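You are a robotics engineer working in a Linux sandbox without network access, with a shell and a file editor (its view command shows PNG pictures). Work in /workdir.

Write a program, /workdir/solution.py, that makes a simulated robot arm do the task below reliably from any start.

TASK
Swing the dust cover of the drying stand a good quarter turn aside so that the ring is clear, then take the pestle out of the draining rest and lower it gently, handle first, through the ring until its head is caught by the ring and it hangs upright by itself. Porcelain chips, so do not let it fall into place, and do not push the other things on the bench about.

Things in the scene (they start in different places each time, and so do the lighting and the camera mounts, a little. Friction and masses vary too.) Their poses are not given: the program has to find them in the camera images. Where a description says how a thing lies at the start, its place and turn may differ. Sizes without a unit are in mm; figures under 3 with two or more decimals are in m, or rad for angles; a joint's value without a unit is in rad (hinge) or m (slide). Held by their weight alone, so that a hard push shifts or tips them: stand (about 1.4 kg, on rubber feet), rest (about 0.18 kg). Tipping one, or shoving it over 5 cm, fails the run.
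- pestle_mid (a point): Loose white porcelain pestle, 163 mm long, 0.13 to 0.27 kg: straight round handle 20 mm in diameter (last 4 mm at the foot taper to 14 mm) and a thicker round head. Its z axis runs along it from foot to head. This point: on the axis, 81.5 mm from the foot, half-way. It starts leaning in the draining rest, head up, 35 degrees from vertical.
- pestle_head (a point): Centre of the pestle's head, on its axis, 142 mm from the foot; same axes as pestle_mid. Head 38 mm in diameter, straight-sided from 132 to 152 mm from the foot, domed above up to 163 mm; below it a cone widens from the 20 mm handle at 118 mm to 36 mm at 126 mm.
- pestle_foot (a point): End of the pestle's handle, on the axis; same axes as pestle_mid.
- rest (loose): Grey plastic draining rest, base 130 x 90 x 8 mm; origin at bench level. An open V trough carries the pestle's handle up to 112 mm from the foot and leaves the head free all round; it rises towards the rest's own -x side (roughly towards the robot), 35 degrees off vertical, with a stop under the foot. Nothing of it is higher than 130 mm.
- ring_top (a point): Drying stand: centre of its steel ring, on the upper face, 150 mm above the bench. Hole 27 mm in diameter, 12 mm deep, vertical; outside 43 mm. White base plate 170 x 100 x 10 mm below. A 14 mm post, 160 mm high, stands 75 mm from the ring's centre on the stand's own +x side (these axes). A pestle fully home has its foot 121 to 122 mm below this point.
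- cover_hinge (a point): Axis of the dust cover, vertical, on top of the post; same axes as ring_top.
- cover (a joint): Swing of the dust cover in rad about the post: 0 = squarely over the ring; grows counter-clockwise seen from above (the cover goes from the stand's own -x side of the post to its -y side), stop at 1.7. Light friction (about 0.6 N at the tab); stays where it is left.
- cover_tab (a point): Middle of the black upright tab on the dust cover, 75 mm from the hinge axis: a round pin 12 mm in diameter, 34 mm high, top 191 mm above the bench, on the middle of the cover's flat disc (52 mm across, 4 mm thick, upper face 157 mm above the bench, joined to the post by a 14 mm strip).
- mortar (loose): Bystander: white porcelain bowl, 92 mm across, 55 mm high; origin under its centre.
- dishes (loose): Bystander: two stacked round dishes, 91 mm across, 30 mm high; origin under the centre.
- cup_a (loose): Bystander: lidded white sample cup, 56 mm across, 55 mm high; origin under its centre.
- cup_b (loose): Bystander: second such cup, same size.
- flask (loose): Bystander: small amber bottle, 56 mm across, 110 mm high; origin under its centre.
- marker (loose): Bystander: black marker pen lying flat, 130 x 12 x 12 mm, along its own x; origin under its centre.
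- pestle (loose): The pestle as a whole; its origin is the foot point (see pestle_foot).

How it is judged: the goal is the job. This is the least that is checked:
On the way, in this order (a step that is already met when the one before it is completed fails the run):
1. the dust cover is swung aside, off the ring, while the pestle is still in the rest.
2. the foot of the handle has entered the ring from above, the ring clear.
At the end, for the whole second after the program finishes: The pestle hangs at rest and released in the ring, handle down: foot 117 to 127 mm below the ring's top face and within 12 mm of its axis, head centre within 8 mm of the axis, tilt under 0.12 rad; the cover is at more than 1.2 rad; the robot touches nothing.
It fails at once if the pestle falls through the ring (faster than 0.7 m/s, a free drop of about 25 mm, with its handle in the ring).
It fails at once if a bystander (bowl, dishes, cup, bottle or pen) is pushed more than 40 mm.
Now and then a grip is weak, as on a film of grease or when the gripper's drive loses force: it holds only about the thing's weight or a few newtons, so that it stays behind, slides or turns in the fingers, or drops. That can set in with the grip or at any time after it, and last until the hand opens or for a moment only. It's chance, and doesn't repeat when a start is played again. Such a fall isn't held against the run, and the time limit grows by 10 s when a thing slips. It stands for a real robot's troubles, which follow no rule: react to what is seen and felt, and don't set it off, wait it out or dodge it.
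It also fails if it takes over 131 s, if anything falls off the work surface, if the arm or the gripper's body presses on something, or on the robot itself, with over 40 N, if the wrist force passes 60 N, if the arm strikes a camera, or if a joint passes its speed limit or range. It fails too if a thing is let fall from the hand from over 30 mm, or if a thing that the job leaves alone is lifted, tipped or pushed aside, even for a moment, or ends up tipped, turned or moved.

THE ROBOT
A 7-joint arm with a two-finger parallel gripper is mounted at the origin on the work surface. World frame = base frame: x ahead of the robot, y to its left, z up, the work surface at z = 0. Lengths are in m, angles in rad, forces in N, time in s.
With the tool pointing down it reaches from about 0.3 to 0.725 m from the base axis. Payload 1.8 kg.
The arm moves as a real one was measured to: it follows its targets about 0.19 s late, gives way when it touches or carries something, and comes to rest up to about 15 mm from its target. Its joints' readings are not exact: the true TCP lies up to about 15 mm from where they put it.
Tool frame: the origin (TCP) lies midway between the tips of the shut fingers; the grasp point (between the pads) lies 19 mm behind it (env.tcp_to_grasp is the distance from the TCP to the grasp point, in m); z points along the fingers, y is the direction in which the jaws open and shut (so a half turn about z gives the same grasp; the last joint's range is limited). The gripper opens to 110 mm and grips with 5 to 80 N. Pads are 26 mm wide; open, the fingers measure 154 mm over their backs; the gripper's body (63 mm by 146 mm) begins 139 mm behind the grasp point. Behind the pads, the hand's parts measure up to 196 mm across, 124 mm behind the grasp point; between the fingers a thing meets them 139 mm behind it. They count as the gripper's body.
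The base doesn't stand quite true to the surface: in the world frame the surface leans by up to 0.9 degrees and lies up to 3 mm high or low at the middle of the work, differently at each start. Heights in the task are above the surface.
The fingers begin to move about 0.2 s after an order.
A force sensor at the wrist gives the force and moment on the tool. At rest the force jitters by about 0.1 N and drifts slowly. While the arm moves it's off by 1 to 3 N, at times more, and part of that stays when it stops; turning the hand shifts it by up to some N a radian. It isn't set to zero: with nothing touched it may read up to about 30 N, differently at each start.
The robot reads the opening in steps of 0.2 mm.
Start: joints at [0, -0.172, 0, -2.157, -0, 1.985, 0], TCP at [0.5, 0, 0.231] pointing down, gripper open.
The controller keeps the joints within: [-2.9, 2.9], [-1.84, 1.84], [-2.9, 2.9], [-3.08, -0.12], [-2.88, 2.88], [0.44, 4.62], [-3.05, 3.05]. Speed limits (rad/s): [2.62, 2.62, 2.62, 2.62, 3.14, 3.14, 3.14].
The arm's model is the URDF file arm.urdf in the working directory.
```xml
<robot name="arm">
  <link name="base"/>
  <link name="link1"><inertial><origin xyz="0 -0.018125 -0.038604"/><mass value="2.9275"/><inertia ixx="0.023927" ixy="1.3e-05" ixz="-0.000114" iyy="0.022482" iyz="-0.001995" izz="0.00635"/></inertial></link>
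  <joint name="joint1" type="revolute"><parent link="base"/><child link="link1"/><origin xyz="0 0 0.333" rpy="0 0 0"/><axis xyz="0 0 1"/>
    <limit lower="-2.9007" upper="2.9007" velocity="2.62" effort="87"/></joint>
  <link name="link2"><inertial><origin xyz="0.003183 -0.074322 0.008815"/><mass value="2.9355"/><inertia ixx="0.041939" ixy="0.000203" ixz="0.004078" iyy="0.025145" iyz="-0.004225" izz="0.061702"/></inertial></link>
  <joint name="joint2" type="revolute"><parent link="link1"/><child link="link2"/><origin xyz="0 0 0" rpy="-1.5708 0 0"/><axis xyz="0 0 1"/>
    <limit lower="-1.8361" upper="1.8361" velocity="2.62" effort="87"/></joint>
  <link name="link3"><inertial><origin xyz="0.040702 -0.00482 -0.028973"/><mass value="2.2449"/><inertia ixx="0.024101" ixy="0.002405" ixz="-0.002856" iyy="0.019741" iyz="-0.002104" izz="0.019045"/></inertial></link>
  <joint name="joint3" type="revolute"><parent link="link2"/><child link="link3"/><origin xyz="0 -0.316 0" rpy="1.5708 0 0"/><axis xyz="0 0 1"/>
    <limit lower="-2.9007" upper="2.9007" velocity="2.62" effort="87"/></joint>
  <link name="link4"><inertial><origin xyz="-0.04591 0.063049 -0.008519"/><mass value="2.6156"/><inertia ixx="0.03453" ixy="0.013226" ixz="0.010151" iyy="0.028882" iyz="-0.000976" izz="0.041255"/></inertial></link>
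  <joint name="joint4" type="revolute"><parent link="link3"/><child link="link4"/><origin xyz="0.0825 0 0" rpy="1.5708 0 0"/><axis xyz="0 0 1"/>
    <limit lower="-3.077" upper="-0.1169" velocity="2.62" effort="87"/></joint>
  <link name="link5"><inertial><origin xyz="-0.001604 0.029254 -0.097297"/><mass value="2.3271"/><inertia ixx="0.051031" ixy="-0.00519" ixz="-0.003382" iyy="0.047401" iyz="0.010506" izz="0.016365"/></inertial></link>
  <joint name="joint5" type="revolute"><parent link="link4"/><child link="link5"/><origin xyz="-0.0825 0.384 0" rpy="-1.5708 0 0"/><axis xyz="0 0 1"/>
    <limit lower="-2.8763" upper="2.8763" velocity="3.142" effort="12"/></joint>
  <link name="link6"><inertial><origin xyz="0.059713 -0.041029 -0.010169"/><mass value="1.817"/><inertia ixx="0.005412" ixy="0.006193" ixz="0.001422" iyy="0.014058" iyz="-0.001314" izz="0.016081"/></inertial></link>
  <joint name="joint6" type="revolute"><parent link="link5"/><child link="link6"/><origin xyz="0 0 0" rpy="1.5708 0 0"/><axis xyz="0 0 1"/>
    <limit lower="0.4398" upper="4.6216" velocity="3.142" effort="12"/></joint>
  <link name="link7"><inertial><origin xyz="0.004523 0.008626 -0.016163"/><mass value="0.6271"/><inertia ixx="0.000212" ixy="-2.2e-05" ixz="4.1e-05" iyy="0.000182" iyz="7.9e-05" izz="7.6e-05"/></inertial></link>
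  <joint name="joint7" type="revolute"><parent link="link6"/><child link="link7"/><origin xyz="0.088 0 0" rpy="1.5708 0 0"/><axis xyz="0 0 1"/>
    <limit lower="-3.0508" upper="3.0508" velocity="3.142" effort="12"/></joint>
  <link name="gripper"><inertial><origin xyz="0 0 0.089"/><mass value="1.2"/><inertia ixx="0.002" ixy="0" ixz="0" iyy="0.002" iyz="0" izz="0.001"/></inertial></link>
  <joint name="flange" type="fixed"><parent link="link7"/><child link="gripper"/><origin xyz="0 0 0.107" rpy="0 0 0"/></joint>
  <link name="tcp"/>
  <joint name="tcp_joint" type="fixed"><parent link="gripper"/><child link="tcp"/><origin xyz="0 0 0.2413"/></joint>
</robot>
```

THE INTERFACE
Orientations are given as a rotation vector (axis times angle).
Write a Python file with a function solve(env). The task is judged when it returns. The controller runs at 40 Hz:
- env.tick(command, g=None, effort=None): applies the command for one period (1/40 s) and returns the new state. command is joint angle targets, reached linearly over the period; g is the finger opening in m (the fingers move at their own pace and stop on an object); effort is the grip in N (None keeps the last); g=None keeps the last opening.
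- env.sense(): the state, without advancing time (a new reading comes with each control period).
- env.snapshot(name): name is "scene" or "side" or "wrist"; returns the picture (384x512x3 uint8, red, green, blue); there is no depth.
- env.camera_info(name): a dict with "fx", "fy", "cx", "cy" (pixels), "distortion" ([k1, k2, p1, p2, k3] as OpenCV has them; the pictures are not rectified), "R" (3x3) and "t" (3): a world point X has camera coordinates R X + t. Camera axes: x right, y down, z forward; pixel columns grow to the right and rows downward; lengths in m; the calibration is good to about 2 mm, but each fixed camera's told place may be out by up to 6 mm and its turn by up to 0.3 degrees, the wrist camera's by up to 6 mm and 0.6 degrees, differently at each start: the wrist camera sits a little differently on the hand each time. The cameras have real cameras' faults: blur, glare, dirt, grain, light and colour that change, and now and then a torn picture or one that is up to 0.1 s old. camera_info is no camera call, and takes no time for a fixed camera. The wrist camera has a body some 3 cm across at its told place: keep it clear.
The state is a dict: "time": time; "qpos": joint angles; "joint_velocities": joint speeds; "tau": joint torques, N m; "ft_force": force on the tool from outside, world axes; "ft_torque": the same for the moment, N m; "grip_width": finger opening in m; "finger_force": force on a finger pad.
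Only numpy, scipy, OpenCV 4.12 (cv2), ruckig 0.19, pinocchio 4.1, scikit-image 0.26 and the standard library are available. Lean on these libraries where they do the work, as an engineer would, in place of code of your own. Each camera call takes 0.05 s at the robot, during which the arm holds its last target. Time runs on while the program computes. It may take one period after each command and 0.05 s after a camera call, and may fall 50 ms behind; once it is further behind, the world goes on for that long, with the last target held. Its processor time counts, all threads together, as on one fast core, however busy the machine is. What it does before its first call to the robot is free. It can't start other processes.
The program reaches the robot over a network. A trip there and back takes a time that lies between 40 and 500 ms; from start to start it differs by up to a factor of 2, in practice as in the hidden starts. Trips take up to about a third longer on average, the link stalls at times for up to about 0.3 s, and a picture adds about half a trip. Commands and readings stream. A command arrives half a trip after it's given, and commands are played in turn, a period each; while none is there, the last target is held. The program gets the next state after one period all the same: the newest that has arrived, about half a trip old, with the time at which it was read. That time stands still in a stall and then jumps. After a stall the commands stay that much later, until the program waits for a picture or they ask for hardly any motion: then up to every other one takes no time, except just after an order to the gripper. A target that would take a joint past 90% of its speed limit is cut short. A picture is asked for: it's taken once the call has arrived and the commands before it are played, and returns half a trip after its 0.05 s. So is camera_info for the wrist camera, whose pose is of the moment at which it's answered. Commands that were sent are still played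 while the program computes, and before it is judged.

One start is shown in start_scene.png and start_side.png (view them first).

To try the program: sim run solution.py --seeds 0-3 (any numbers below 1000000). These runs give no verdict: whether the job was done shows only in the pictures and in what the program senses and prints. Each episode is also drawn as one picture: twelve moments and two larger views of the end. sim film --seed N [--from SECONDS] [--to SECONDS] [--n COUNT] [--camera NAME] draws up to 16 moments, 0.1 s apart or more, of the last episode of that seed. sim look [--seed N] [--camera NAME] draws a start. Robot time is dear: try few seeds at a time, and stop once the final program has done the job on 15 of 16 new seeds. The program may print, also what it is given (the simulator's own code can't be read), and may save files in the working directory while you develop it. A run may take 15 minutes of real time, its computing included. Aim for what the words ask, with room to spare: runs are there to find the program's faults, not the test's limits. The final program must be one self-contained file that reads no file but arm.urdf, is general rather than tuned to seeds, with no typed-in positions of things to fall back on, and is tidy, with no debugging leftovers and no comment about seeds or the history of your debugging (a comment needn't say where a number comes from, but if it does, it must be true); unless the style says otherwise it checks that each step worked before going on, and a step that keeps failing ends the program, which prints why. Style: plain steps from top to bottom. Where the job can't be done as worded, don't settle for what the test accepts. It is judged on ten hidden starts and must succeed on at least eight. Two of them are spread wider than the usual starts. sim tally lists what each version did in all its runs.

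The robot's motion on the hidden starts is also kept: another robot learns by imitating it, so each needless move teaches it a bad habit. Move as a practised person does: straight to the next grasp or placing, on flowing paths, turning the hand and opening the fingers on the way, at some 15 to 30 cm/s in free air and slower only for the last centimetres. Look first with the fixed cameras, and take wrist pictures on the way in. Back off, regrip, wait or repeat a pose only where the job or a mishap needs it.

View /workdir/start_scene.png

View /workdir/start_side.png

```bash
cd /workdir; ls -la; sim --help; sim run --help; sim look --help; sim film --help; nproc; python -V
```

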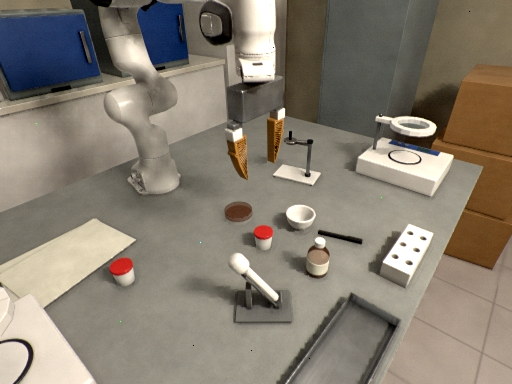

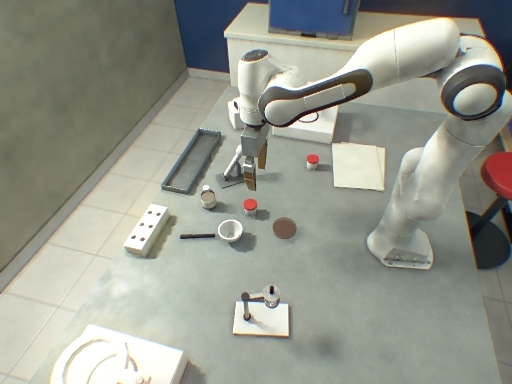

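```text
total 536
drwxr-xr-x  3 agent agent   4096 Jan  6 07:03 .
drwxr-xr-x 23 root  root    4096 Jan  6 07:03 ..
-rw-r--r--  1 agent agent   3548 Jan  1  1970 arm.urdf
drwxr-xr-x  2 agent agent   4096 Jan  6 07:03 pics
-rw-r--r--  1 agent agent 292103 Jan  1  1970 start_scene.png
-rw-r--r--  1 agent agent 234669 Jan  1  1970 start_side.png
usage: sim [-h] {run,look,film,tally} ...

positional arguments:
  {run,look,film,tally}

options:
  -h, --help            show this help message and exit
usage: sim run [-h] [--seeds SEEDS] [--film] program

positional arguments:
  program

options:
  -h, --help     show this help message and exit
  --seeds SEEDS
  --film
usage: sim look [-h] [--seed SEED] [--camera CAMERA]

options:
  -h, --help       show this help message and exit
  --seed SEED
  --camera CAMERA
usage: sim film [-h] [--seed SEED] [--from START] [--to STOP] [--n N]
                [--camera CAMERA]

options:
  -h, --help       show this help message and exit
  --seed SEED
  --from START
  --to STOP
  --n N
  --camera CAMERA
4
Python 3.13.15
```

```bash
cd /workdir; for s in 0 1 2; do sim look --seed $s; done; sim look --seed 0 --camera wrist; ls pics; python -c "import matplotlib" ; python -c "import mujoco"; pip list 2>/dev/null
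```

```text
picture: /workdir/pics/look_1.png
picture: /workdir/pics/look_2.png
picture: /workdir/pics/look_3.png
picture: /workdir/pics/look_4.png
look_1.png
look_2.png
look_3.png
look_4.png
Traceback (most recent call last):
  File "<string>", line 1, in <module>
    import matplotlib
ModuleNotFoundError: No module named 'matplotlib'
```

View /workdir/pics/look_1.png

View /workdir/pics/look_2.png

View /workdir/pics/look_3.png

View /workdir/pics/look_4.png

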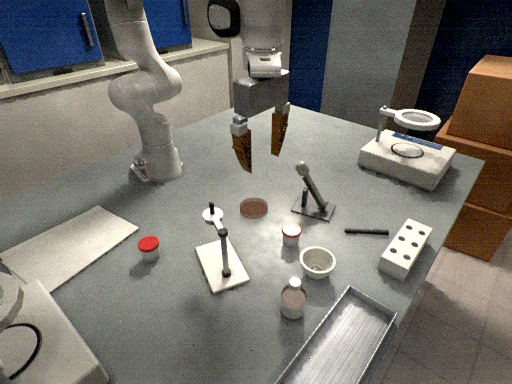

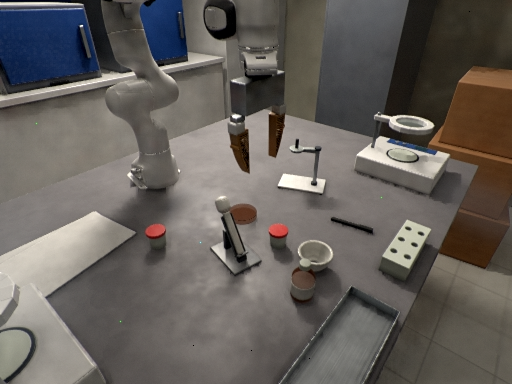

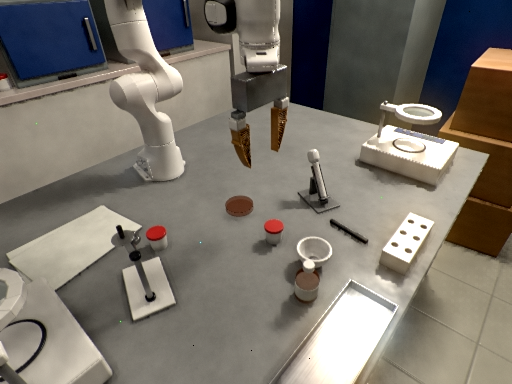

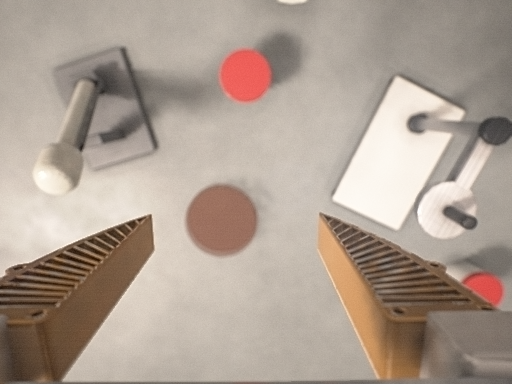

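```bash
cd /workdir; mkdir -p dev data; cat > dev/probe0.py <<'E'
import pickle, time, numpy as np, os
def solve(env):
    d={}
    s=env.sense(); d['s']=s; t=[s['time']]
    for c in ('scene','side','wrist'):
        d[c]=env.snapshot(c); t.append(env.sense()['time']); d[c+'_i']=env.camera_info(c); t.append(env.sense()['time'])
    n=str(time.time_ns())
    pickle.dump(d,open('data/p0_%s.pkl'%n,'wb'))
    print(n,np.round(t,3)); 
    np.set_printoptions(precision=4,suppress=True)
    print(s, [a for a in dir(env) if not a.startswith('_')], env.tcp_to_grasp)
    for c in ('scene','side','wrist'): print(c,d[c+'_i'])
E
sim run dev/probe0.py --seeds 0-1; ls data pics
```

```text
seed 0: ran (3.77 s)
  peaks (forces smoothed over 0.04 s; joint_speed as a share of its limit): {'wrist_N': 0.05, 'joint_speed': 0.0}
  printed:
    1799219117313407906 [0.    0.475 0.475 1.183 1.183 1.8   2.275]
    {'time': 0.0, 'qpos': array([-0.    , -0.1718,  0.    , -2.1571, -0.    ,  1.9851,  0.    ]), 'joint_velocities': array([-0.0022, -0.0008, -0.0015,  0.0007,  0.0015,  0.0029, -0.0001]), 'tau': array([ -0.2337, -26.9915,  -0.442 ,  25.1353,   0.7509,   2.6334,
             0.046 ]), 'ft_force': array([  4.4003,   8.5737, -14.3684]), 'ft_torque': array([ 0.1449, -0.1184, -0.0276]), 'finger_force': 0.0, 'grip_width': 0.11050000000000001} ['IKError', 'camera_info', 'sense', 'snapshot', 'tcp_to_grasp', 'tick'] 0.0189
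    scene {'fx': 313.576, 'fy': 313.208, 'cx': 259.348, 'cy': 194.332, 'distortion': array([-0.0529,  0.0582,  0.0001,  0.0002, -0.0191]), 'R': array([[ 0.7626,  0.6468,  0.0068],
           [ 0.3775, -0.4365, -0.8167],
           [-0.5253,  0.6254, -0.5771]]), 't': array([-0.3786, -0.0769,  1.2366])}
    side {'fx': 314.64000000000004, 'fy': 314.64000000000004, 'cx': 259.5, 'cy': 197.18, 'distortion': array([0.0516, 0.    , 0.    , 0.    , 0.    ]), 'R': array([[-0.9461, -0.3236,  0.0115],
           [-0.2512,  0.711 , -0.6568],
           [ 0.2044, -0.6243, -0.754 ]]), 't': array([0.467 , 0.2022, 1.1361])}
    wrist {'fx': 346.20799999999997, 'fy': 350.0586666666667, 'cx': 255.5, 'cy': 191.5, 'distortion': array([-0.0766,  0.06  ,  0.    ,  0.    ,  0.    ]), 'R': array([[-0.0006, -1.    , -0.0003],
           [-0.9748,  0.0005,  0.2233],
           [-0.2233,  0.0004, -0.9748]]), 't': array([-0.0138,  0.4579,  0.5686])}
seed 1: ran (2.71 s)
  peaks (forces smoothed over 0.04 s; joint_speed as a share of its limit): {'wrist_N': 0.06, 'joint_speed': 0.0}
  printed:
    1799219117016353134 [0.    0.267 0.267 0.583 0.583 1.042 1.267]
    {'time': 0.0, 'qpos': array([ 0.    , -0.1718, -0.    , -2.157 ,  0.    ,  1.9851, -0.    ]), 'joint_velocities': array([-0.0017, -0.0001,  0.0018,  0.0017,  0.0009,  0.0022,  0.001 ]), 'tau': array([  0.0066, -26.6255,  -0.1594,  25.225 ,   0.779 ,   2.6737,
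             0.0447]), 'ft_force': array([ 1.3089, -8.0906, -3.7028]), 'ft_torque': array([-0.0244,  0.0465, -0.121 ]), 'finger_force': 0.0, 'grip_width': 0.11050000000000001} ['IKError', 'camera_info', 'sense', 'snapshot', 'tcp_to_grasp', 'tick'] 0.0189
    scene {'fx': 313.576, 'fy': 313.208, 'cx': 259.348, 'cy': 194.332, 'distortion': array([-0.0529,  0.0582,  0.0001,  0.0002, -0.0191]), 'R': array([[ 0.774 ,  0.6331, -0.0022],
           [ 0.3398, -0.4184, -0.8423],
           [-0.5342,  0.6512, -0.539 ]]), 't': array([-0.3897, -0.0587,  1.2279])}
    side {'fx': 314.64000000000004, 'fy': 314.64000000000004, 'cx': 259.5, 'cy': 197.18, 'distortion': array([0.0516, 0.    , 0.    , 0.    , 0.    ]), 'R': array([[-0.9573, -0.2892, -0.0016],
           [-0.2173,  0.7228, -0.656 ],
           [ 0.1909, -0.6276, -0.7548]]), 't': array([0.476 , 0.1748, 1.1611])}
    wrist {'fx': 346.20799999999997, 'fy': 350.0586666666667, 'cx': 255.5, 'cy': 191.5, 'distortion': array([-0.0766,  0.06  ,  0.    ,  0.    ,  0.    ]), 'R': array([[-0.0006, -1.    , -0.0003],
           [-0.9748,  0.0005,  0.2233],
           [-0.2233,  0.0004, -0.9748]]), 't': array([-0.0138,  0.4579,  0.5686])}
2 run
data:
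p0_1799219117016353134.pkl
p0_1799219117313407906.pkl

pics:
look_1.png
look_2.png
look_3.png
look_4.png
```

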